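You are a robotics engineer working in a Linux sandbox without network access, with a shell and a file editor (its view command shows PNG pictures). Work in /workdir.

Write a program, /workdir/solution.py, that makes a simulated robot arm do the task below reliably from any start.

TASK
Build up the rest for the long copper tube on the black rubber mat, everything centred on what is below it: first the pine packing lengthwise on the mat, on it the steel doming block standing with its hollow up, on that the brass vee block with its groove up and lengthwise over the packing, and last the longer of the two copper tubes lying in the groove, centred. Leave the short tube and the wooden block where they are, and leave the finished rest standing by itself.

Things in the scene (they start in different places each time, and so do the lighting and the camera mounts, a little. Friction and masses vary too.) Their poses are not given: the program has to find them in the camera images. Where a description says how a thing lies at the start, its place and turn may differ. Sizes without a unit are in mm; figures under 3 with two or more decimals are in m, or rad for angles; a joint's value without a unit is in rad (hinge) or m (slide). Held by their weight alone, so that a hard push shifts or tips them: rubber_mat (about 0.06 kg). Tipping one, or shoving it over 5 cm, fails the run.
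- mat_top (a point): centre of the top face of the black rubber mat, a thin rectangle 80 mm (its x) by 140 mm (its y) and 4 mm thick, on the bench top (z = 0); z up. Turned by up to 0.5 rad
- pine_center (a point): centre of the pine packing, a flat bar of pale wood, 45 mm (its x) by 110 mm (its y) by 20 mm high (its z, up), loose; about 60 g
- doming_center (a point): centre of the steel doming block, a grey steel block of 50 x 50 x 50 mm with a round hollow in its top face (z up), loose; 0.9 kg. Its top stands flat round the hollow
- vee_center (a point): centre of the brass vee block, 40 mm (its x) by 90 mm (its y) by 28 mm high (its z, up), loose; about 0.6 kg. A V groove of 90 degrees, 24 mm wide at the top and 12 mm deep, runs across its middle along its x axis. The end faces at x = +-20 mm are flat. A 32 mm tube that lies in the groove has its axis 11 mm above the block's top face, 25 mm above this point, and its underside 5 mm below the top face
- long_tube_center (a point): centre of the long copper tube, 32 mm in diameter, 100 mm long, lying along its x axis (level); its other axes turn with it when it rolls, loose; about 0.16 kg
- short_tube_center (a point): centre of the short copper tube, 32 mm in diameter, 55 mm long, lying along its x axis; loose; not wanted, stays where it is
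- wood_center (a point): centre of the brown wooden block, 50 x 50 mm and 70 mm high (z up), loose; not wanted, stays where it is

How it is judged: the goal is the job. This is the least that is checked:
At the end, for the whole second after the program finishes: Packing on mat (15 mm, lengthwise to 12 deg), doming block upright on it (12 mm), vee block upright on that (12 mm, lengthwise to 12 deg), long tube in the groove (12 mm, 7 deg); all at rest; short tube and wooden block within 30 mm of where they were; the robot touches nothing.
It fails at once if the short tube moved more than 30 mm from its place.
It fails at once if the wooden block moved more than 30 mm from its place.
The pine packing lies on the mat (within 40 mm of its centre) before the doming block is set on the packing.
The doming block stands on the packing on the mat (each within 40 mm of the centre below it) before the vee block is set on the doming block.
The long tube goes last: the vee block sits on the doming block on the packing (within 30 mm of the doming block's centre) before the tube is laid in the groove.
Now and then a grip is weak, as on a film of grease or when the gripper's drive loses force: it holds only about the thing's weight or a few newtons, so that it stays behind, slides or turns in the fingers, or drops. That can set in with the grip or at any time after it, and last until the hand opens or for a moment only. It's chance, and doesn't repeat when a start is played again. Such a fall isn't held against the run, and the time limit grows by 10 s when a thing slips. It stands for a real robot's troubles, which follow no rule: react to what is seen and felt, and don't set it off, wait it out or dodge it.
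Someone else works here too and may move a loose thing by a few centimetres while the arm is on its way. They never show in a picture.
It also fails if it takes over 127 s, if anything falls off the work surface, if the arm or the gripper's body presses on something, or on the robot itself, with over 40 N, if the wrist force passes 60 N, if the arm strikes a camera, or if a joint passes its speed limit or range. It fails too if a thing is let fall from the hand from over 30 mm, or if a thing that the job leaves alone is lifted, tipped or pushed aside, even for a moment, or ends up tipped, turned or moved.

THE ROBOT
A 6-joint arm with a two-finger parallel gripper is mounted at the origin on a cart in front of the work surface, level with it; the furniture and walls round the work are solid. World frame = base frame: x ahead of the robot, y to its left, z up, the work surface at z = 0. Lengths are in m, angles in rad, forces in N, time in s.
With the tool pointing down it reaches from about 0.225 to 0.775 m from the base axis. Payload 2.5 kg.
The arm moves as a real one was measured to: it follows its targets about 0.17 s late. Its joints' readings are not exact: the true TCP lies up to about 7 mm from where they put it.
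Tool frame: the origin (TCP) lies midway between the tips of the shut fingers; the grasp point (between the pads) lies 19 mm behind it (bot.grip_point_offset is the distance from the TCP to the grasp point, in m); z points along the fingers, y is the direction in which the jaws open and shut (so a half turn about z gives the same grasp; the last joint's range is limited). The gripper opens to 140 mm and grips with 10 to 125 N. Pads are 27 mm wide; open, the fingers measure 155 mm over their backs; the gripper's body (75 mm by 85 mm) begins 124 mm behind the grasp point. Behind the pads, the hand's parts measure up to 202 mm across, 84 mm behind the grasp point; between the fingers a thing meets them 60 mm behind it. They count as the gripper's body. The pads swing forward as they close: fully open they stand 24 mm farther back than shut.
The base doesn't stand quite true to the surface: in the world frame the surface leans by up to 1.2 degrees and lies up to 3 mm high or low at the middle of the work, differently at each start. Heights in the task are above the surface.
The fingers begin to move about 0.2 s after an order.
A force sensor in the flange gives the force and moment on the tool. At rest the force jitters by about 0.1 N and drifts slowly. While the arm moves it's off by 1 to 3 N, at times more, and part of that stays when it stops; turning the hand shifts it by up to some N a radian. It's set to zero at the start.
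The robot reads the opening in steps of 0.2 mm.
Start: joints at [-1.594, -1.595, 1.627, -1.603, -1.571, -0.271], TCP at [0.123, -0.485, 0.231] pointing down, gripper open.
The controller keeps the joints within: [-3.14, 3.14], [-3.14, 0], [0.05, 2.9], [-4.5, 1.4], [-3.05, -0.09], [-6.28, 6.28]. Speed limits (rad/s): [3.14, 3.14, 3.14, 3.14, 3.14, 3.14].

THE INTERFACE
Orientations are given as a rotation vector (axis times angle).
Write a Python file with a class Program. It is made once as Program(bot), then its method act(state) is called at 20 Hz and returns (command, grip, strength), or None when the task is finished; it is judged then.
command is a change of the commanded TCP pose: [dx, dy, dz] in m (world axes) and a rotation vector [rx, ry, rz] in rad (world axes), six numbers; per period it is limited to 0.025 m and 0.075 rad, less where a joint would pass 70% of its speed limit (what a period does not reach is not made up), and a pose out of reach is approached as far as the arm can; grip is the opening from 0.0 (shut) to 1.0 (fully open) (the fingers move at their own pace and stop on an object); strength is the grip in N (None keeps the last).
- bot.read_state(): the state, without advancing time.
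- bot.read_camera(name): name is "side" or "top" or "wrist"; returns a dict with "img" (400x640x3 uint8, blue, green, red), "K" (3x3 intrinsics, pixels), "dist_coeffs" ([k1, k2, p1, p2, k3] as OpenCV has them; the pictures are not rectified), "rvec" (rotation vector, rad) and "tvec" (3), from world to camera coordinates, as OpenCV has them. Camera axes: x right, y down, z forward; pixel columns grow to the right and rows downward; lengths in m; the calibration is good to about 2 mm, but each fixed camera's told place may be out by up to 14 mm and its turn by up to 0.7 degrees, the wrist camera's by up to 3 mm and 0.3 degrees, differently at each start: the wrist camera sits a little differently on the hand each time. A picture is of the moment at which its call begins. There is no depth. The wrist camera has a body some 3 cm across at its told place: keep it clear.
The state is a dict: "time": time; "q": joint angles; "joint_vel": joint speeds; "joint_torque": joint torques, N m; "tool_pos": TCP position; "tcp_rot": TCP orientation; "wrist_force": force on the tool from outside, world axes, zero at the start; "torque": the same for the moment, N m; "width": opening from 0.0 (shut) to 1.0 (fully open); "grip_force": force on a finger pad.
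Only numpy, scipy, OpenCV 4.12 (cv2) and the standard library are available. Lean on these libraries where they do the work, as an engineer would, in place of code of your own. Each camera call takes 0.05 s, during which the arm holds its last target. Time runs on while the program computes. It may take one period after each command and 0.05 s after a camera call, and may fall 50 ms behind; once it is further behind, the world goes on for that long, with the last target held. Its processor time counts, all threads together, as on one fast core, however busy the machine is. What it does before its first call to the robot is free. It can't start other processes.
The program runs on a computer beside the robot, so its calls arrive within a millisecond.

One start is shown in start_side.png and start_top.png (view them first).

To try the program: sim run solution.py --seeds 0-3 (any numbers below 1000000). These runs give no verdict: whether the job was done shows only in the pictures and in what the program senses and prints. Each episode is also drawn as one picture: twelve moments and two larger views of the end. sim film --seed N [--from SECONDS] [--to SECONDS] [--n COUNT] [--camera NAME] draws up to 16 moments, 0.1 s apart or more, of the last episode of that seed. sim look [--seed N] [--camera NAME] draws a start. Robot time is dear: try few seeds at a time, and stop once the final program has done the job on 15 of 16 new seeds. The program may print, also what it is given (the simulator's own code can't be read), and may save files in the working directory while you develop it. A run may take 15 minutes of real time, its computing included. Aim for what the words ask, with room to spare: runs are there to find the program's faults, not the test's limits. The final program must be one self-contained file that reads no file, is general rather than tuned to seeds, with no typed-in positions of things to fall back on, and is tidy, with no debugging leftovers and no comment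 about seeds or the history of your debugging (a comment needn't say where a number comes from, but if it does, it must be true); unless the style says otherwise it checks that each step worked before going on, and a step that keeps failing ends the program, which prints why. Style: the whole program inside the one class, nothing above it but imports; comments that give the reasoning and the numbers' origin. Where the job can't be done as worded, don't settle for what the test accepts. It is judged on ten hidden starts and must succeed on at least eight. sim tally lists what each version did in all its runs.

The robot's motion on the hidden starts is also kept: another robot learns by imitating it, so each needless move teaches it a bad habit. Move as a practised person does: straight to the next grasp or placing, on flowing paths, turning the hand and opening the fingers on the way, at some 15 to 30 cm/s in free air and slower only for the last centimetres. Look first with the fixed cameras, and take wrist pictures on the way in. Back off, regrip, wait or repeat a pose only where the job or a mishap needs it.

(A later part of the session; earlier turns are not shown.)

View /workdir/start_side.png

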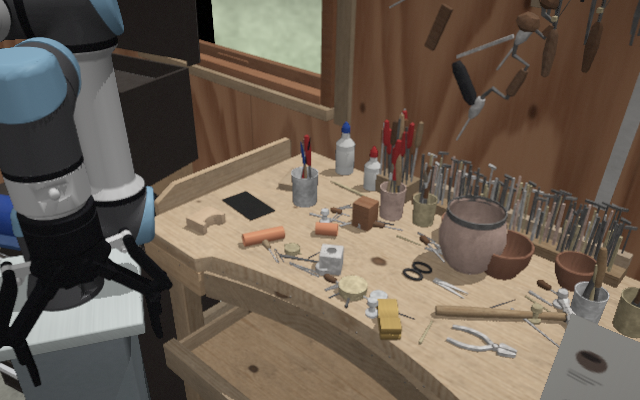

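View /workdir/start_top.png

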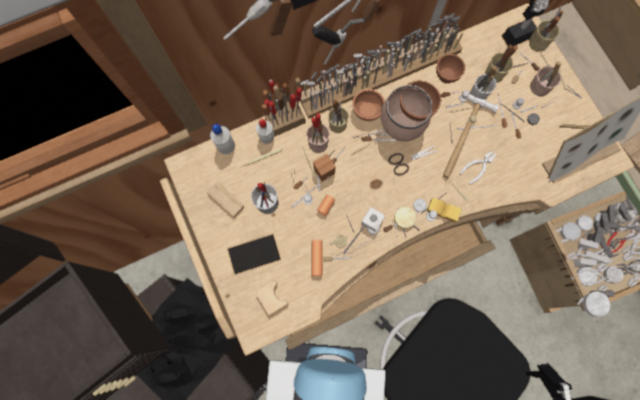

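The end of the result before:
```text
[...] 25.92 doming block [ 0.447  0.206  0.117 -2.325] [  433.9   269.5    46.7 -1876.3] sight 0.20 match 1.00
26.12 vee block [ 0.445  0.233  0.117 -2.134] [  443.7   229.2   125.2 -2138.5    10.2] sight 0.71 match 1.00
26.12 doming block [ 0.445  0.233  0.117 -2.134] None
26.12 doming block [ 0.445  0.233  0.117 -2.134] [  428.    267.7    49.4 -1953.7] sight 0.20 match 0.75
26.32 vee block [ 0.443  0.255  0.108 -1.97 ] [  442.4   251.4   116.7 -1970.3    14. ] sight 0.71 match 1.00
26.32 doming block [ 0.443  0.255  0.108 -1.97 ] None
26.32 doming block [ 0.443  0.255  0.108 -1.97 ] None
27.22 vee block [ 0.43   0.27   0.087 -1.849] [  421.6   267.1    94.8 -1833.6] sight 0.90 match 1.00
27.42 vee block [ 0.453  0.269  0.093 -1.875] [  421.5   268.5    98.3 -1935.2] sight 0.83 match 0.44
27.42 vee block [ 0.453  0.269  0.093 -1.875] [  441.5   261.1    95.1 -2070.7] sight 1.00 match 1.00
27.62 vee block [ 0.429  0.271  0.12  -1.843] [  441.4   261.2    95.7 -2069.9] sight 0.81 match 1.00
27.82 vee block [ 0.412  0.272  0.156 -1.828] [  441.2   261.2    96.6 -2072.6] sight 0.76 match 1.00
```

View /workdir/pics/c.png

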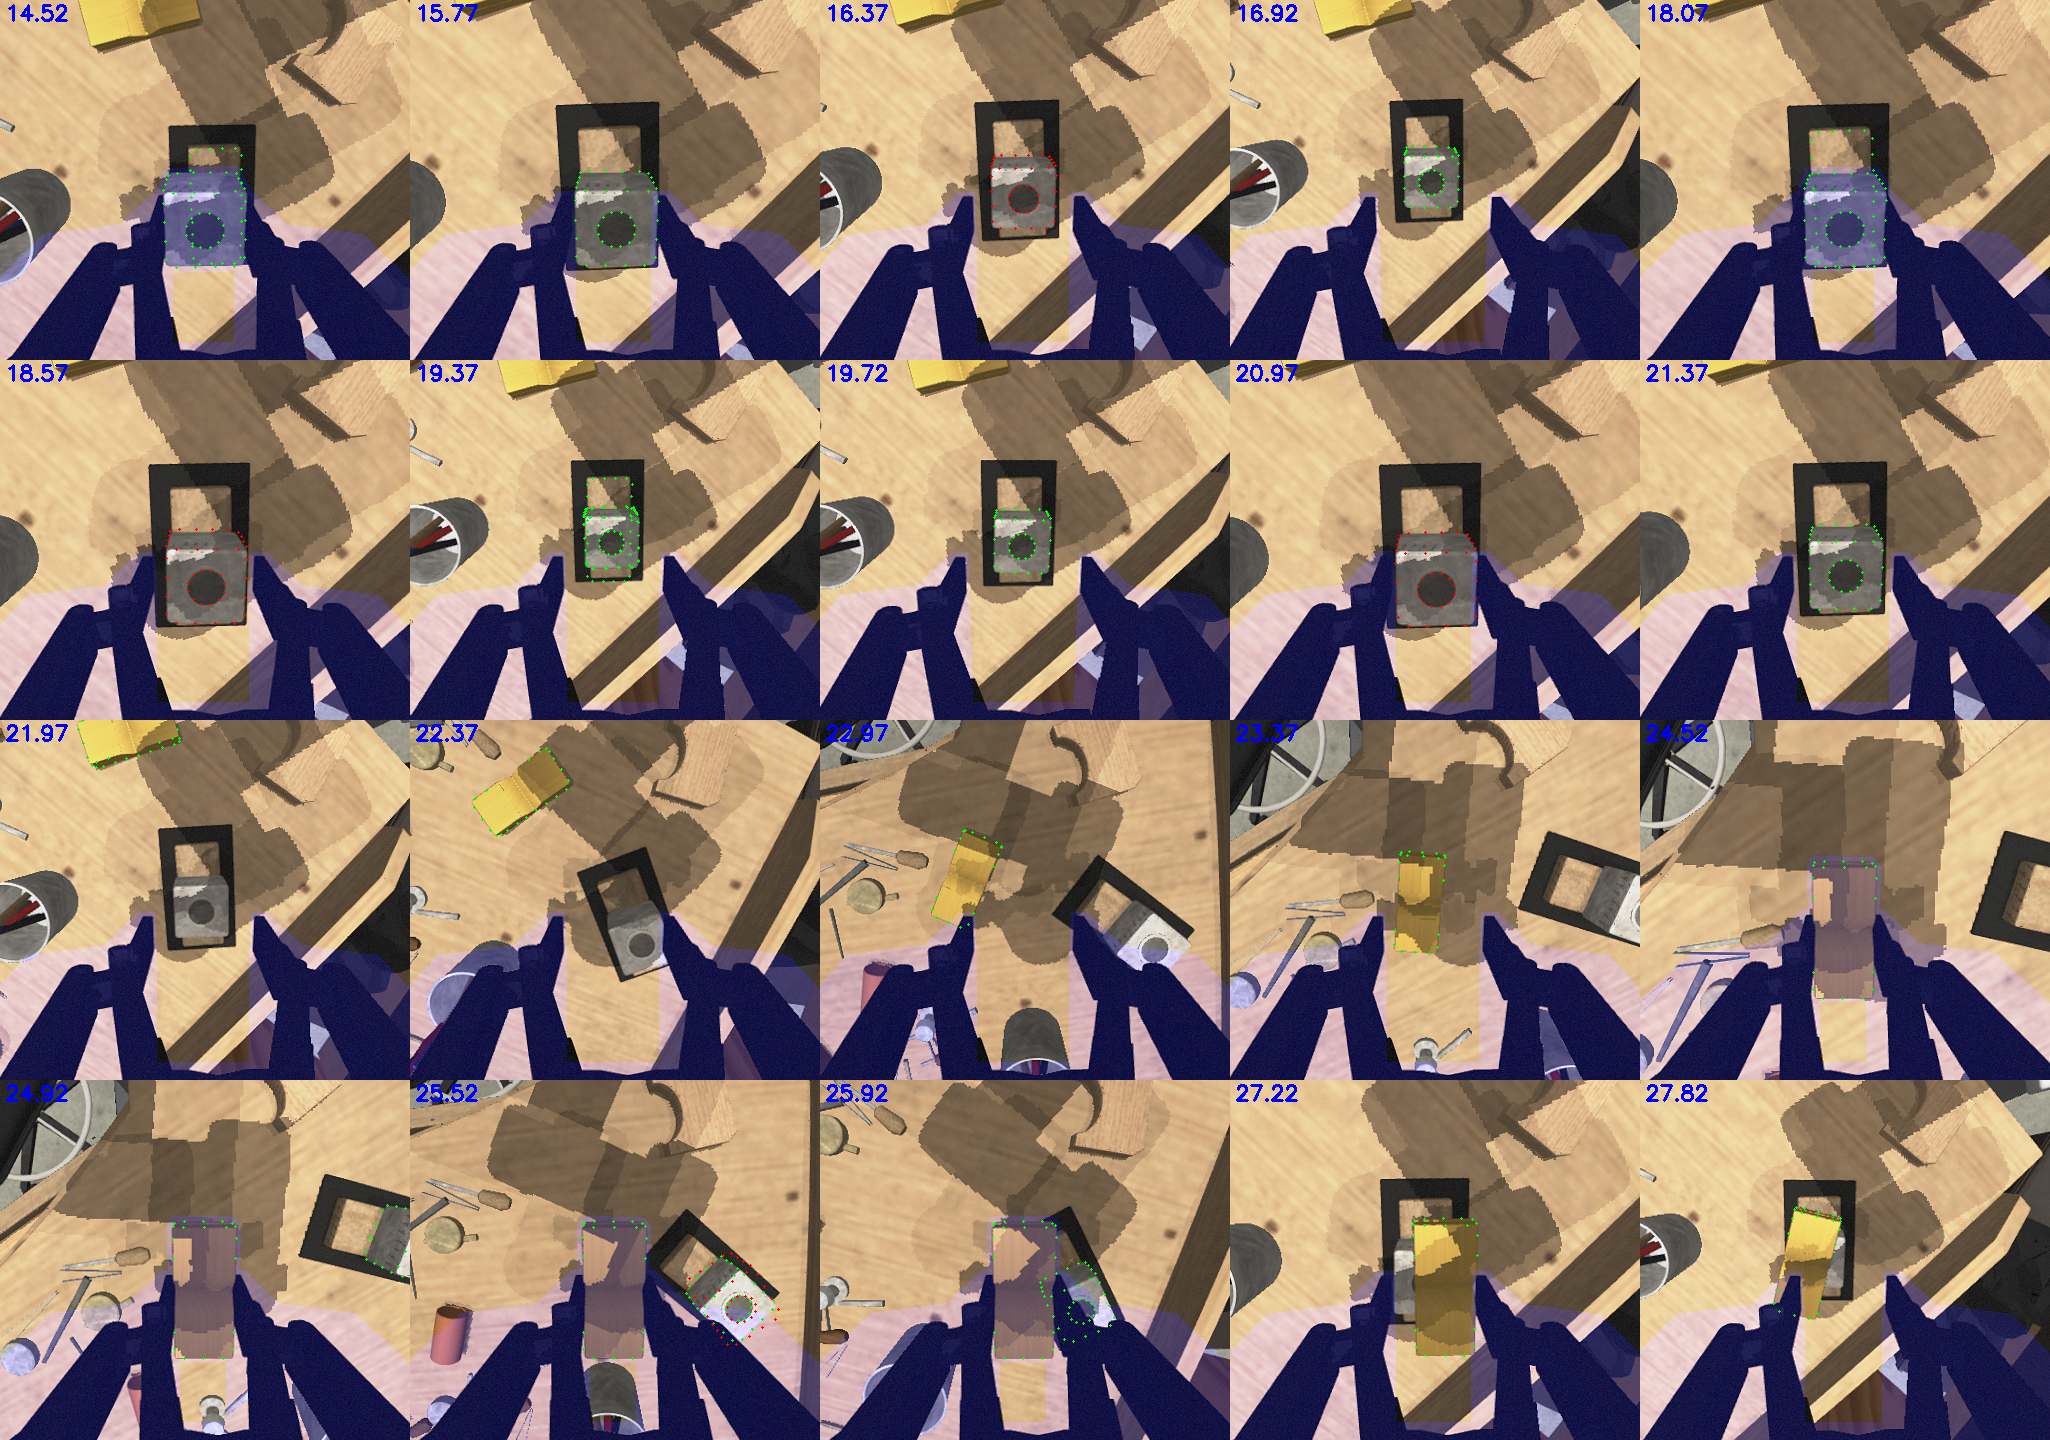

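```bash
cd /workdir; cat > dev/zoom.py <<'E'
import sys
exec(open('dev/show.py').read().split("if __name__=='__main__':\n    s=")[0])
p=Program(None); ims=[]
for s,t,n in eval(sys.argv[1]):
    L,P=load(s); k,t,n,g,r=min([f for f in L['fits'] if f[2]==n and f[4]],key=lambda f:abs(f[1]-t)); v=P[k]
    r=p.fit(v,n,r.pose[:4],p.SPREAD); px=p.project(v,p.to_world(r.pose,p.corners(n))); c=(px.max(0)+px.min(0))/2; sc=min(5,600/(np.ptp(px,axis=0).max()+20))
    M=np.array([[sc,0,310-c[0]*sc],[0,sc,310-c[1]*sc]]); im=cv2.warpAffine(v.img,M,(620,620),flags=cv2.INTER_CUBIC)
    a,e=p.edge_pieces(v,n,r.pose)[:2]
    for m in p.project(v,p.to_world(r.pose,(a+e)/2)): cv2.circle(im,tuple(np.int32(np.round(M@[*m,1])).tolist()),2,(0,255,0),-1)
    cv2.putText(im,f'{s} {t:.2f} z{r.pose[2]*1e3:.1f} m{r.matched:.2f}',(5,20),0,.7,(255,0,0),2); ims.append(im)
cv2.imwrite('pics/c.png',np.vstack([np.hstack(ims[i:i+3]) for i in range(0,len(ims),3)]))
E
python3 dev/zoom.py "[(7,16.2,'doming block'),(3,12,'doming block'),(14,15.9,'doming block'),(7,9.3,'packing'),(14,8.6,'packing'),(3,9.1,'packing'),(2,3.9,'packing'),(14,4.9,'packing'),(3,4.7,'packing')]"; python3 dev/show.py 2 3.3 7.7 f | grep -v 'wood\|vee\|tube\|dom'
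```

View /workdir/pics/c.png

```text
3.33 packing [ 0.57  -0.058  0.13   0.169] [ 635.3    5.1   36.7 1947.5] sight 1.00 match 0.12
3.33 packing [ 0.57  -0.058  0.13   0.169] [ 655.4   -8.7   31.8 1944.6] sight 1.00 match 1.00
3.52 packing [ 0.609 -0.028  0.116  0.277] [ 658.1   -5.8   28.6 1948.3] sight 1.00 match 1.00
3.73 packing [ 0.644 -0.013  0.083  0.35 ] [ 660.1   -4.1   23.5 1947.6] sight 1.00 match 1.00
3.92 packing [ 0.656 -0.007  0.045  0.373] [ 660.6   -3.1   20.3 1945.9] sight 1.00 match 0.94
4.53 packing [ 0.659 -0.005  0.001  0.37 ] [ 666.1   -4.5   30.4 1936.8   -0.5] sight 0.58 match 1.00
4.72 packing [ 0.658 -0.005  0.002  0.37 ] [ 665.7   -4.3   32.  1933.7    0. ] sight 0.62 match 0.94
4.92 packing [ 0.658 -0.005  0.022  0.369] [ 667.4   -3.8   55.1 1952.3   35. ] sight 0.62 match 1.00
5.12 packing [ 0.647 -0.     0.055  0.343] [ 659.8   -1.2   92.8 1999.2  158.1] sight 0.62 match 0.87
5.33 packing [0.614 0.015 0.075 0.26 ] [ 622.2   13.8  104.9 1834.9   15.1] sight 0.58 match 0.93
5.53 packing [0.567 0.041 0.078 0.136] [ 574.9   38.9  107.7 1704.9    4.8] sight 0.58 match 1.00
5.72 packing [0.525 0.075 0.078 0.012] [ 532.7   71.4  110.3 1598.6   66.7] sight 0.58 match 0.93
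5.72 mat [0.525 0.075 0.078 0.012] [ 449.7  229.2    1.8 1171. ] sight 0.38 match 1.00
5.92 packing [ 0.492  0.115  0.078 -0.113] [ 498.5  110.4  108.3 1456.4   10.4] sight 0.58 match 0.93
5.92 mat [ 0.492  0.115  0.078 -0.113] [ 450.8  227.9    5.1 1167.5] sight 0.35 match 1.00
6.12 packing [ 0.468  0.161  0.078 -0.237] [ 475.   155.9  109.4 1343.9   31.9] sight 0.58 match 0.73
6.12 mat [ 0.468  0.161  0.078 -0.237] [ 451.1  229.     4.3 1167.2] sight 0.28 match 1.00
6.33 packing [ 0.454  0.204  0.067 -0.338] [ 458.7  198.8   95.  1239.3   23.6] sight 0.58 match 0.93
6.33 mat [ 0.454  0.204  0.067 -0.338] [ 451.4  229.2    4.7 1164.2] sight 0.47 match 1.00
6.53 packing [ 0.447  0.229  0.036 -0.395] [ 451.2  223.1   64.  1170.3    3.5] sight 0.58 match 0.93
6.53 mat [ 0.447  0.229  0.036 -0.395] [ 451.8  229.     5.4 1166.2] sight 0.47 match 1.00
6.72 packing [ 0.446  0.234  0.011 -0.405] [ 450.1  228.3   38.6 1162.2    8.1] sight 0.58 match 1.00
6.72 mat [ 0.446  0.234  0.011 -0.405] [ 451.9  229.     5.5 1167.5] sight 0.47 match 1.00
7.17 packing [ 0.447  0.235  0.004 -0.403] [ 448.3  237.    32.6 1173.5] sight 0.77 match 0.53
7.38 packing [ 0.447  0.235  0.015 -0.403] [ 452.1  235.    33.9 1168.9] sight 1.00 match 0.94
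7.58 packing [ 0.447  0.235  0.047 -0.403] [ 452.   234.8   37.5 1169.8] sight 1.00 match 1.00
Traceback (most recent call last):
  File "/workdir/dev/zoom.py", line 6, in <module>
    r=p.fit(v,n,r.pose[:4],p.SPREAD); px=p.project(v,p.to_world(r.pose,p.corners(n))); c=(px.max(0)+px.min(0))/2; sc=min(5,600/(np.ptp(px,axis=0).max()+20))
                                                                ^^^^^^
AttributeError: 'NoneType' object has no attribute 'pose'
```

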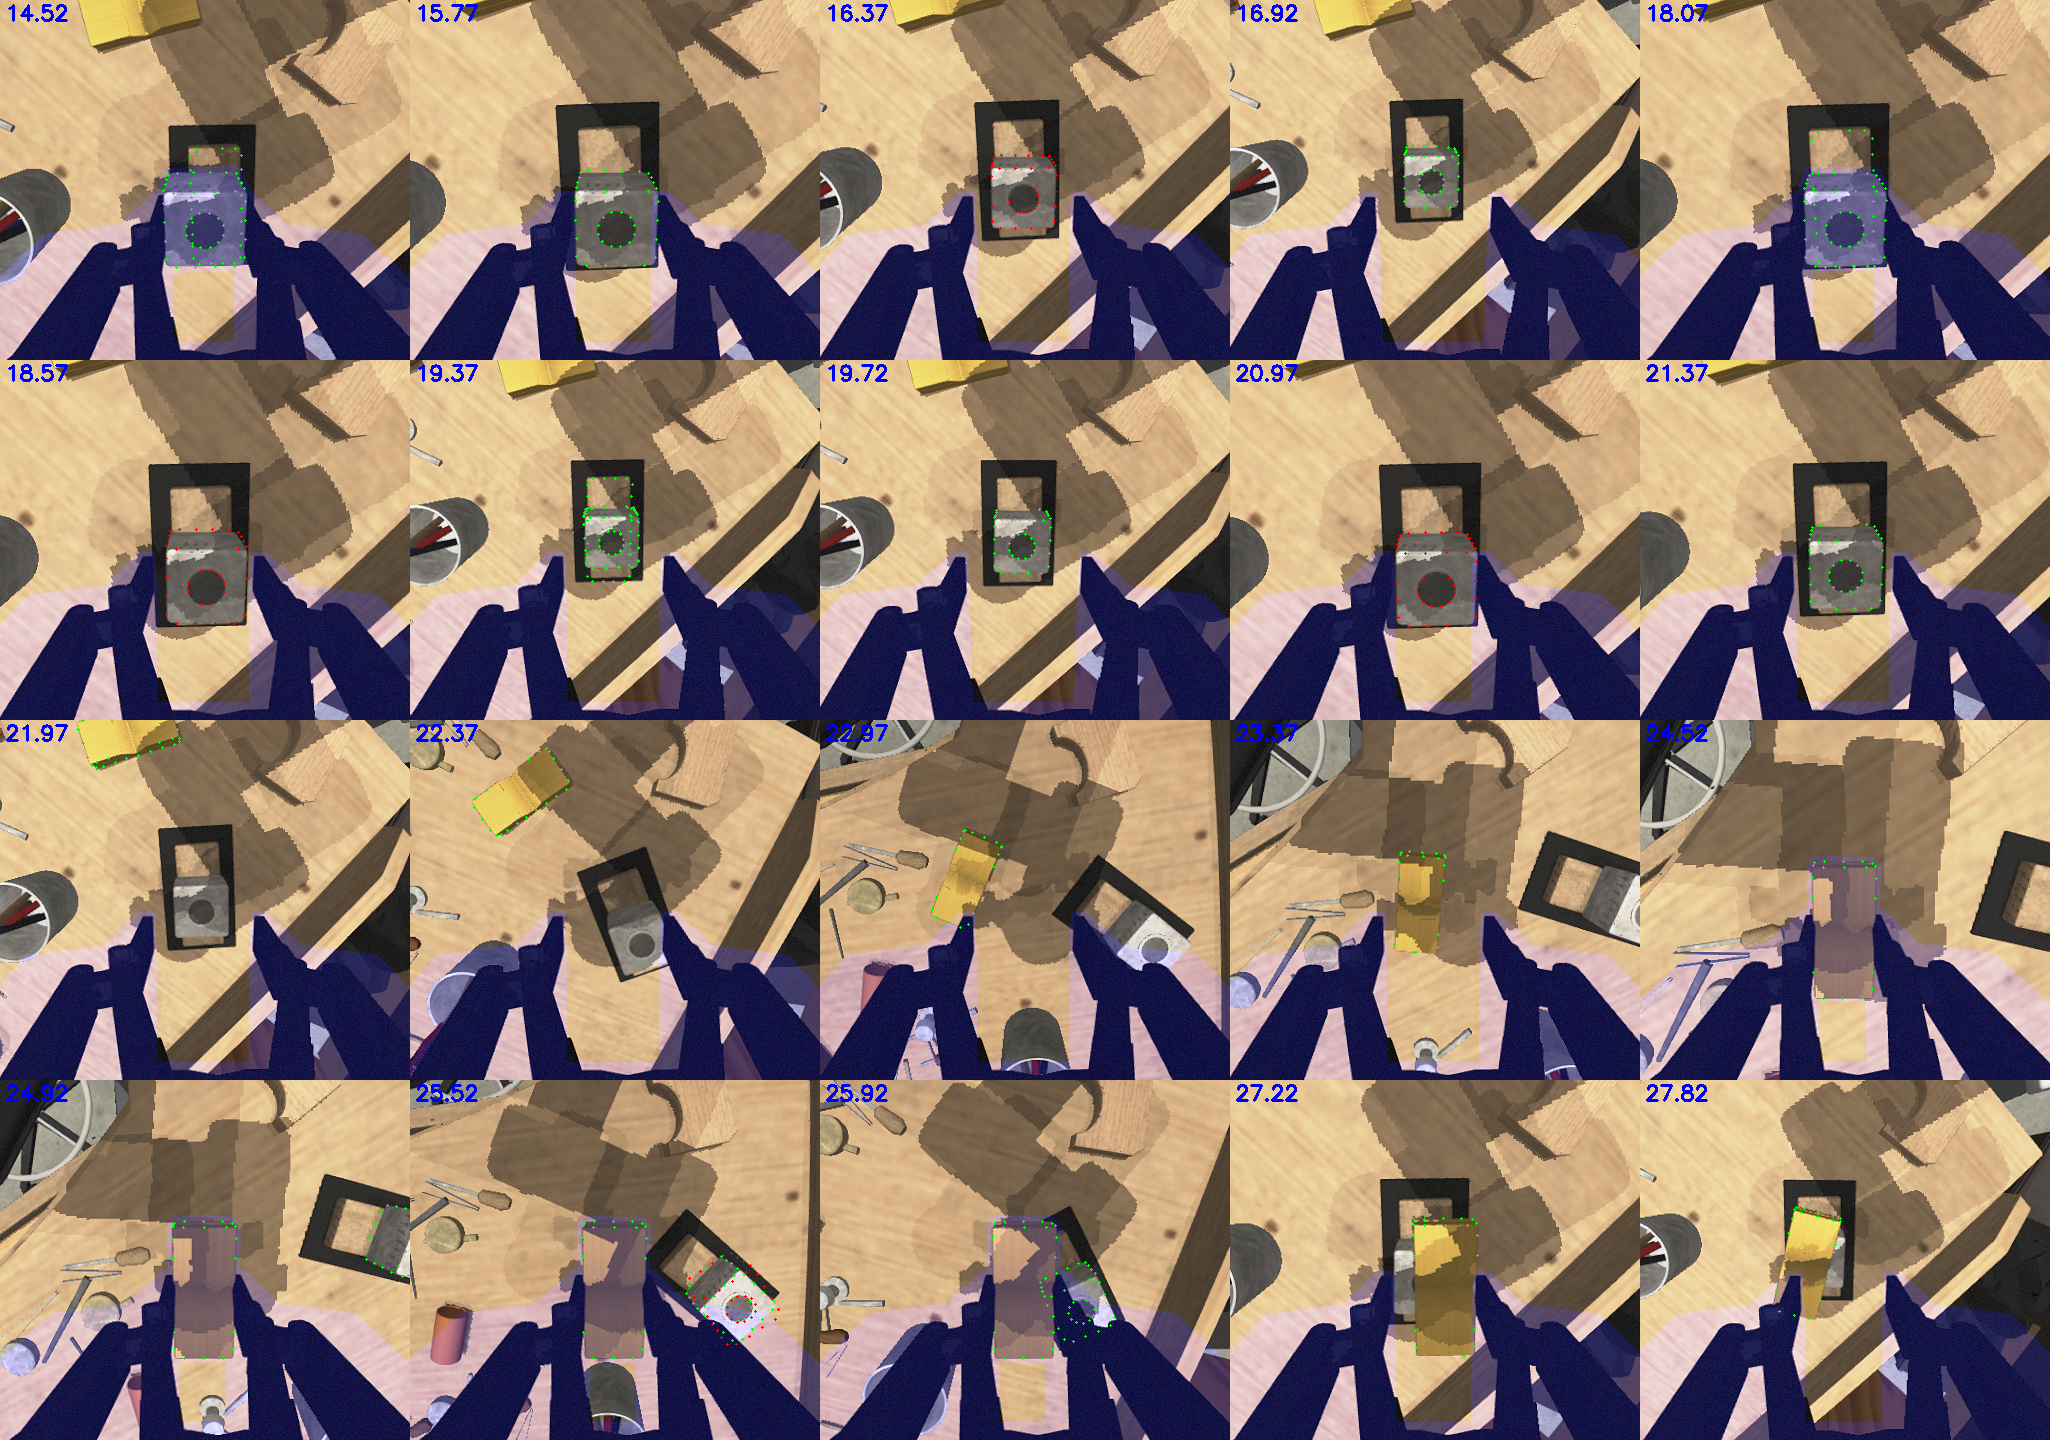

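```bash
cd /workdir; sed -i 's/r=p.fit(v,n,r.pose\[:4\],p.SPREAD); px/px/' dev/zoom.py; python3 dev/zoom.py "[(7,16.2,'doming block'),(3,11,'doming block'),(14,15.9,'doming block'),(7,9.3,'packing'),(14,8.6,'packing'),(2,7.4,'packing'),(2,3.9,'packing'),(2,3.5,'packing'),(2,5.5,'packing')]" && echo ok
```

View /workdir/pics/c.png

```text
ok
```

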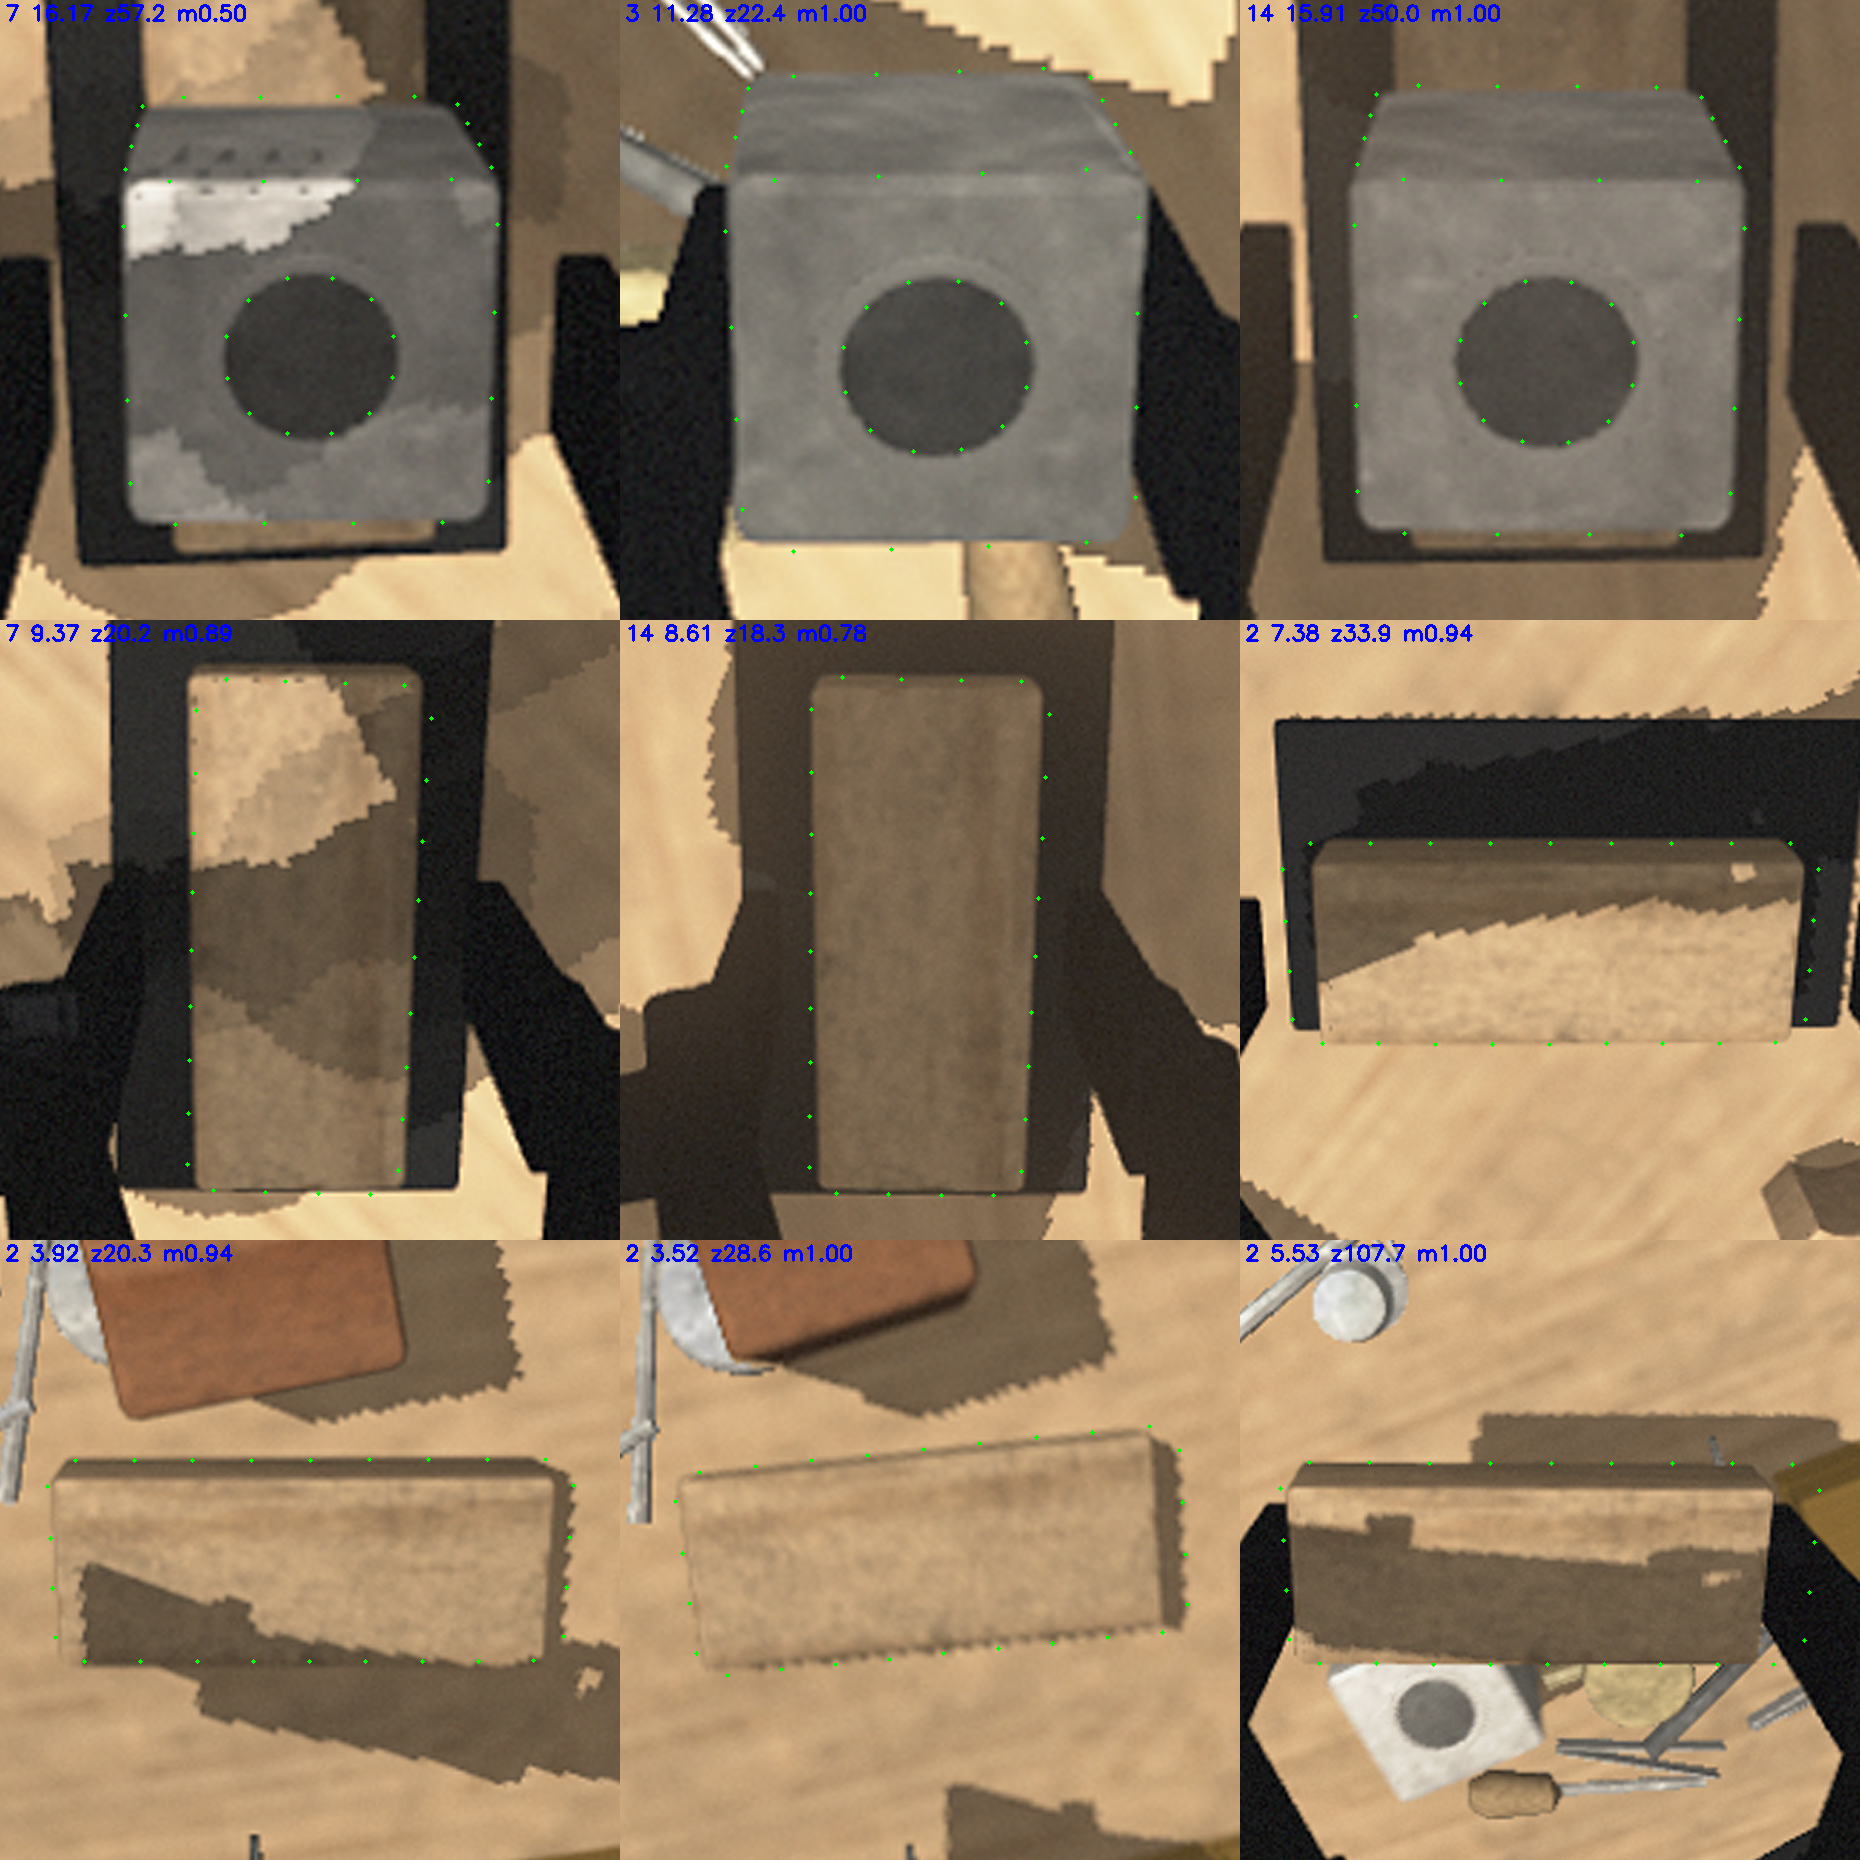

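```bash
cd /workdir; python3 - <<'E'
import sys; sys.path.insert(0,'dev')
from ed import rep
s=open('solution.py').read()
a=s.index("    def edge_pieces")
s=s[:a]+'''    def edge_pieces(self, view, name, pose):
        """Visible edges in pieces of about 12 mm: both ends (body frame), and each piece's kind.

        The pieces run clockwise in the picture. Kinds: 0 silhouette, 1 top edge, 2 rim of the hollow.
        """
        points = self.corners(name)
        pixels = np.float32(self.project(view, self.to_world(pose, points)))
        hull = cv2.convexHull(pixels, returnPoints=False).ravel()
        edges = [(points[i], points[j], 0) for i, j in zip(hull, np.roll(hull, -1))]
        x, y, z = np.array(self.SIZE[name]) / 2 - self.CHAMFER.get(name, 0) / 2
        if name in self.CHAMFER:
            # A top edge is used by itself where it shows apart from the silhouette.
            face = np.array([(x, y, z), (x, -y, z), (-x, -y, z), (-x, y, z)])
            for p, q in zip(face, np.roll(face, -1, axis=0)):
                middle = self.project(view, self.to_world(pose, (p + q) / 2))
                if cv2.pointPolygonTest(pixels[hull], tuple(middle), True) > 2:
                    edges.append((p, q, 1))
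        if name == "doming block":
            rim = [np.array([np.cos(a), -np.sin(a), 0]) * self.HOLLOW_RADIUS + points.max(0) * [0, 0, 1]
                   for a in np.arange(13) * np.pi / 6]
            edges += [(p, q, 2) for p, q in zip(rim, rim[1:])]
        pieces = []
        for p, q, kind in edges:
            size = np.linalg.norm(q - p)
            cuts = np.linspace(p, q, max(1, round(size / 0.012)) + 1)
            # The chamfers' own edges are too short to measure, and the groove breaks the vee block's top.
            pieces += [(a, b, kind) for a, b in zip(cuts, cuts[1:]) if size > 0.0045
                       and not (name == "vee block" and abs(a[0] + b[0]) < 0.03 and a[2] > 0)]
        return [np.array(column) for column in zip(*pieces)]

    def edge_profiles(self, view, name, pose, span):
        """For each piece of edge, how edge-like the picture is every half pixel across it, to +-`span`."""
        start, end, kind = self.edge_pieces(view, name, pose)
        a, b = (self.project(view, self.to_world(pose, p)) for p in (start, end))
        normal = (b - a)[:, ::-1] * [1, -1] / (np.linalg.norm(b - a, axis=1, keepdims=True) + 1e-9)
        offsets = np.arange(-span - 1, span + 1.1, 0.5)
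        along = a[:, None] + np.linspace(0.15, 0.85, 5)[:, None] * (b - a)[:, None]
        grid = along[:, :, None] + offsets[:, None] * normal[:, None, None]
        colour, free = self.sample(view, grid.reshape(-1, len(offsets), 2))
        colour = colour.reshape(*grid.shape[:3], 3).mean(1)
        free = free.reshape(grid.shape[:3]).min(1)
        change = colour[:, 4:] - colour[:, :-4]
        # Any step in brightness may be an edge; a step out of the thing's own colour counts for more.
        strength = np.sqrt(np.tanh(abs(change[..., 0]) / 0.5))
        if name == "packing":
            # Pine is a little darker than the bench, so a large step up beside its top is a shadow's far side.
            strength *= 1 - 0.65 * self.ramp(change[..., 0], 0.1, 0.4) * (start[:, 2:] > 0)
        else:
            material = {"mat": (0.7, 0, 0), "doming block": (0, 0, 6), "vee block": (0, 0, -3)}.get(name, (0, -6, 0))
            strength += 2 * (kind[:, None] == 0) * np.tanh(np.maximum(change @ material, 0))
        free = free[:, 4:] * free[:, :-4]
        return SimpleNamespace(middle=(start + end) / 2, direction=end - start, kind=kind, pixel=(a + b) / 2,
                               normal=normal, strength=strength * free, free=free)

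    def align(self, view, name, pose):
        """The pose, within 6 pixels of this one, whose edges all together lie best on the picture's.

        Judging them together keeps one edge from settling on a shadow or on its neighbour.
        """
        edges = self.edge_profiles(view, name, pose, 10)
        # Moves along x and y, towards the camera, and in yaw, each scaled to shift an edge by a pixel.
        moves = np.zeros((4, len(pose)))
        moves[:, :4] = np.eye(4)
        moves[2, :3] = view.place - pose[:3]
        base = self.project(view, self.to_world(pose, edges.middle))
        effect = np.array([((self.project(view, self.to_world(pose + 1e-4 * move, edges.middle)) - base)
                            * edges.normal).sum(1) / 1e-4 for move in moves])
        scale = 1 / abs(effect).max(1, keepdims=True)
        steps = np.mgrid[-6:7, -6:7, -3:4, -4:5].reshape(4, -1).T
        index = np.clip(np.float32(steps) @ np.float32(2 * effect * scale) + 20.5, 0, 40).astype(np.intp)
        # What is hidden counts as a faint edge, so that it neither draws nor repels.
        table = np.float32(edges.strength + 0.4 * (1 - edges.free))
        score = np.take(table, index + 41 * np.arange(len(table))).mean(1)
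        return pose + steps[np.argmax(score - 0.002 * steps ** 2 @ [0.3, 0.3, 3, 0.5])] @ (moves * scale)

    def fit(self, view, name, guess, spread):
        """Fits a thing's edges to a wrist picture, starting from `guess`, which is good to `spread`.

        Returns the pose, its information matrix, the share of the edges that is in sight
        and the share of those that is matched; None if too little is in sight.
        """
        pose = self.align(view, name, np.array(guess, float))
        for span in (2.5, 2.0):
            edges = self.edge_profiles(view, name, pose, span)
            offsets = np.arange(-span, span + 0.1, 0.5)
            index = self.peak(edges.strength * np.exp(-0.2 * (offsets / span) ** 2))
            visible = edges.free[:, abs(offsets) <= 1].min(1) > 0
            good = visible & (edges.strength[np.arange(len(index)), np.int32(np.round(index))] > 0.25)
            if good.sum() < 6:
                return None
            found = (edges.pixel + (index / 2 - span)[:, None] * edges.normal)[good]

            def misfit(p):
                gap = (self.project(view, self.to_world(p, edges.middle[good])) - found) * edges.normal[good]
                return np.r_[gap.sum(1), 0.5 * (p - guess) / spread]

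            result = least_squares(misfit, pose, loss="soft_l1", f_scale=0.6, x_scale=spread, max_nfev=5)
            pose = result.x
        hit = good.copy()
        hit[good] = abs(result.fun[:-len(pose)]) < 1.2
        # Sides, ends and hollow are judged apart: a bar pushed along its length still matches its sides.
        side = abs(edges.direction[:, 0]) > 0.7 * np.linalg.norm(edges.direction, axis=1)
        hollow = edges.kind == 2
        groups = [group & visible for group in (side & ~hollow, ~side & ~hollow, hollow, visible)]
        return SimpleNamespace(pose=pose, information=result.jac.T @ result.jac, in_sight=visible.mean(),
                               matched=min(hit[group].mean() for group in groups if group.sum() >= 3))
'''
open('solution.py','w').write(s)
rep('''        length, width, height = self.SIZE[name]
        if "tube" in name:
            section = [(np.cos(a), np.sin(a)) for a in np.arange(20) * np.pi / 10]
        else:
            section = [(1, 1), (-1, 1), (-1, -1), (1, -1)]
        return np.array([(x * length, y * width, z * height) for x in (1, -1) for y, z in section]) / 2
''','''        half = np.array(self.SIZE[name]) / 2
        if "tube" in name:
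            return half * [(x, np.cos(a), np.sin(a)) for x in (1, -1) for a in np.arange(20) * np.pi / 10]
        signs = np.array([(x, y, z) for x in (1, -1) for y in (1, -1) for z in (1, -1)])
        if name == "mat":
            return signs * (half - [self.BLEED, self.BLEED, 0])
        return np.vstack([signs * (half - self.CHAMFER[name] * cut) for cut in 1 - np.eye(3)])
''')
rep('''    # Measured in wrist pictures: the hollow's radius, and how much smaller than its size a
    # thing looks (rounded edges; for the mat, the bright bench bleeding over it).
    HOLLOW_RADIUS = 0.0118
    SHRINK = {"mat": 0.0012, "doming block": 0.0013, "vee block": 0.0005}
''','''    # Fitted to wrist pictures: the hollow's radius, chamfers that stand in for the blocks' rounded
    # edges, and how far the bright bench seems to reach over the mat's edge.
    HOLLOW_RADIUS = 0.0125
    CHAMFER = {"packing": 0.001, "doming block": 0.002, "vee block": 0.001, "wooden block": 0.002}
    BLEED = 0.0006
''')
rep('''                self.sent += error
''','''                self.sent += error
                self.recent.clear()
''')
E
cat > dev/evalfit.py <<'E'
import sys; sys.argv+=['']*4
exec(open('dev/show.py').read().split("if __name__=='__main__':\n    s=")[0])
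p=Program(None)
def cases(s):
    """static sightings grouped by resting place"""
    L,P=load(s); G={}
    for k,t,n,g,r in L['fits']:
        if len(g)==4 and r and r.in_sight>.85 and r.matched>.5:
            for key in G:
                if key[0]==n and np.hypot(key[1]-r.pose[0],key[2]-r.pose[1])<.012: break
            else: key=(n,r.pose[0],r.pose[1])
            G.setdefault(key,{})[k]=(P[k],r.pose)
    return G
C={s:cases(s) for s in (2,3,7,14,15)}
def run(names,verbose=True):
  out=[]
  for s,G in C.items():
    for key,V in G.items():
        n=key[0]
        if n not in names or len(V)<3: continue
        g=np.median([q for v,q in V.values()],0); g[3]=list(V.values())[0][1][3]
        for it in range(2):
            t=time.time(); Rr=[(v,p.fit(v,n,g,p.SPREAD*[1,1,2,1])) for v,q in V.values()]; t=(time.time()-t)/len(V); Rr=[(v,r) for v,r in Rr if r and r.in_sight>.8]
            if not Rr: break
            g=np.median([r.pose for v,r in Rr],0)
        if len(Rr)<3: continue
        z=np.array([r.pose[2] for v,r in Rr])*1e3; d=np.array([np.linalg.norm(v.place-r.pose[:3]) for v,r in Rr])*1e3; m=[r.matched for v,r in Rr]
        out.append((np.mean(m),z.std(),np.sum((d-d.mean())*(z-z.mean())),np.sum((d-d.mean())**2),np.median(z)-p.SIZE[n][2]*500))
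        if verbose: print(s,n,g[:2].round(2),'bottom',(z-p.SIZE[n][2]*500).round(1),'m',np.round(m,1),f'{t*1e3:.0f}ms')
  o=np.array(out); return f'match {o[:,0].mean():.3f} zstd {o[:,1].mean():.2f} slope% {100*o[:,2].sum()/o[:,3].sum():.2f} meanbottom {o[:,4].mean():.2f}'
if __name__=='__main__':
    print(run(p.SIZE))
    for n in ('packing','doming block','vee block'):
        for c in (.0005,.001,.0015,.002,.003):
            p.CHAMFER=dict(Program.CHAMFER); p.CHAMFER[n]=c; print(n,c,run([n],False))
E
OMP_NUM_THREADS=1 python3 dev/evalfit.py
```

```text
2 vee block [ 0.58 -0.09] bottom [-0.2  0.1 -0.8 -0.3 -0.5 -0.2] m [0.8 0.9 1.  1.  1.  1. ] 9ms
2 packing [0.64 0.01] bottom [-1.6 -0.3 -0.6] m [0.9 0.8 0.8] 10ms
2 doming block [0.5  0.06] bottom [-3.3 -2.8  0.5 -0.3 -0.4 -0.9 -1.2 -2.3 -1.3] m [1.  1.  0.9 1.  1.  1.  1.  1.  1. ] 10ms
2 packing [ 0.66 -0.  ] bottom [2.1 4.9 2.  1.1] m [1.  0.9 1.  1. ] 8ms
2 wooden block [0.72 0.03] bottom [-2.4 -0.3  0.6] m [0.9 1.  1. ] 7ms
2 packing [0.44 0.24] bottom [7.7 8.4 8.2 8.4 8.6 4.7 8.7 7.9 7.8 7.6 6.9] m [1.  1.  1.  1.  1.  0.9 1.  1.  1.  1.  0.9] 9ms
2 long tube [0.55 0.38] bottom [6.7 6.4 5.7 5.6 5.9] m [1. 1. 1. 1. 1.] 9ms
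2 packing [0.45 0.24] bottom [29.6 15.5 11.6] m [0.8 1.  1. ] 9ms
2 vee block [0.46 0.23] bottom [79.4 77.3 77.6] m [1. 1. 1.] 8ms
2 long tube [0.46 0.23] bottom [100.5 100.8 101. ] m [1. 1. 1.] 8ms
3 doming block [ 0.46 -0.03] bottom [-5.8 -5.3 -3.  -6.3 -4.3 -4.1] m [1. 1. 1. 1. 1. 1.] 9ms
3 long tube [ 0.56 -0.08] bottom [-2.2  0.9 -0.1  1.  -0.4 -2.3 -2.8 -1.7] m [1. 1. 1. 1. 1. 1. 1. 1.] 8ms
3 mat [0.48 0.17] bottom [-1.6 -5.1 -3.4 -2. ] m [1.  0.9 1.  1. ] 8ms
3 vee block [0.67 0.05] bottom [7.3 7.4 6.8 7.  6.5 6.  2.6 2.9] m [1. 1. 1. 1. 1. 1. 1. 1.] 7ms
3 doming block [0.47 0.17] bottom [22.9 21.9 21.4 22.2 22.5] m [0.9 1.  0.9 1.  0.9] 10ms
3 long tube [0.47 0.17] bottom [95.9 95.8 94.8] m [1. 1. 1.] 8ms
7 doming block [ 0.55 -0.15] bottom [-3.3 -0.5 -3.9 -1.2 -1.1] m [1.  0.9 1.  0.9 0.9] 9ms
7 vee block [0.45 0.09] bottom [3.3 2.4 5.3 4.7 3.3 5.3 3.1 3.6 4.2] m [1. 1. 1. 1. 1. 1. 1. 1. 1.] 7ms
7 packing [0.59 0.37] bottom [7.6 8.4 8.2] m [0.9 1.  1. ] 8ms
7 packing [0.43 0.27] bottom [11.3 10.7 11.7 12.6] m [1.  1.  0.8 0.7] 8ms
7 doming block [0.43 0.27] bottom [35.9 29.3 30.3 28.1 28.7 28.4 30.6 30.4 28.  30.3 29.2 29.9 29.8 29.3 28.9 28.3 29.1 28.9] m [0.4 0.8 0.9 0.9 1.  1.  0.8 0.5 1.  1.  1.  0.9 0.8 1.  0.7 0.9 1.  1. ] 9ms
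7 vee block [0.41 0.26] bottom [83.1 78.5 81.5 80.8 80.5 80.6 80.4 80.7 91.1 62.6] m [0.3 0.6 1.  1.  0.9 1.  1.  1.  0.4 0.6] 7ms
7 vee block [0.44 0.26] bottom [82.  82.9 81.9 82.  82.3 82.2 82.5 81.6] m [1. 1. 1. 1. 1. 1. 1. 1.] 8ms
14 long tube [0.5  0.01] bottom [-0.2 -0.4  0.9  0.4  0.7  0.8] m [1.  0.9 1.  1.  1.  1. ] 8ms
14 vee block [ 0.57 -0.03] bottom [4.8 3.9 3.7] m [1. 1. 1.] 7ms
14 packing [0.58 0.39] bottom [1.8 4.4 0.2 0.4] m [1.  0.9 1.  0.9] 8ms
14 packing [0.47 0.2 ] bottom [3.8 4.  2.7] m [1. 1. 1.] 7ms
14 doming block [ 0.63 -0.31] bottom [4.6 3.4 3.1 4.2] m [0.9 1.  1.  1. ] 9ms
14 doming block [0.46 0.2 ] bottom [23.9 23.4 23.1 21.7] m [1. 1. 1. 1.] 9ms
14 vee block [0.46 0.2 ] bottom [75.4 75.3 74.6 74. ] m [1. 1. 1. 1.] 7ms
14 long tube [0.46 0.2 ] bottom [95.6 95.6 95.8] m [1. 1. 1.] 7ms
15 long tube [ 0.61 -0.11] bottom [ -5.6 -23.2 -23.4  -1.7 -13.4  -4.8  -5.7  -3.9] m [0.9 0.8 0.8 0.8 0.7 0.8 1.  1. ] 9ms
15 packing [0.47 0.06] bottom [-1.1 -0.2 -0.2] m [1.  0.8 0.9] 8ms
15 packing [0.5  0.27] bottom [ 8.   9.  10.8 10.1 10. ] m [1.  1.  0.7 0.8 0.8] 9ms
15 doming block [ 0.63 -0.26] bottom [-9.2 -6.2 -6.4 -7.3] m [1.  0.9 0.9 1. ] 10ms
15 doming block [0.5  0.27] bottom [27.1 27.9 31.8 31.9 28.  38.5] m [1.  1.  0.4 0.7 0.8 0.7] 10ms
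15 vee block [0.65 0.32] bottom [5.5 5.3 4.3 4.8] m [0.9 1.  1.  1. ] 8ms
15 vee block [0.5  0.27] bottom [80.3 81.2 74.7 76.7 69.5] m [1.  1.  0.8 1.  0.8] 8ms
15 long tube [0.5  0.27] bottom [101.  100.9 101. ] m [1. 1. 1.] 9ms
match 0.952 zstd 1.50 slope% -1.55 meanbottom 24.48
packing 0.0005 match 0.930 zstd 1.54 slope% 0.25 meanbottom 5.02
packing 0.001 match 0.933 zstd 1.54 slope% 0.87 meanbottom 5.93
packing 0.0015 match 0.914 zstd 1.86 slope% 0.96 meanbottom 6.78
packing 0.002 match 0.940 zstd 2.29 slope% 0.05 meanbottom 7.59
packing 0.003 match 0.909 zstd 1.89 slope% 0.73 meanbottom 10.62
doming block 0.0005 match 0.940 zstd 1.72 slope% -2.84 meanbottom 7.14
doming block 0.001 match 0.952 zstd 1.47 slope% -2.09 meanbottom 8.21
doming block 0.0015 match 0.944 zstd 1.52 slope% -2.10 meanbottom 9.29
doming block 0.002 match 0.935 zstd 1.37 slope% -1.26 meanbottom 10.48
doming block 0.003 match 0.897 zstd 1.57 slope% -1.85 meanbottom 12.70
vee block 0.0005 match 0.959 zstd 1.62 slope% -2.56 meanbottom 39.98
vee block 0.001 match 0.963 zstd 1.67 slope% -2.12 meanbottom 41.09
vee block 0.0015 match 0.967 zstd 1.81 slope% -2.06 meanbottom 42.31
vee block 0.002 match 0.962 zstd 2.03 slope% -0.29 meanbottom 43.48
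vee block 0.003 match 0.922 zstd 2.11 slope% -1.48 meanbottom 45.58
```

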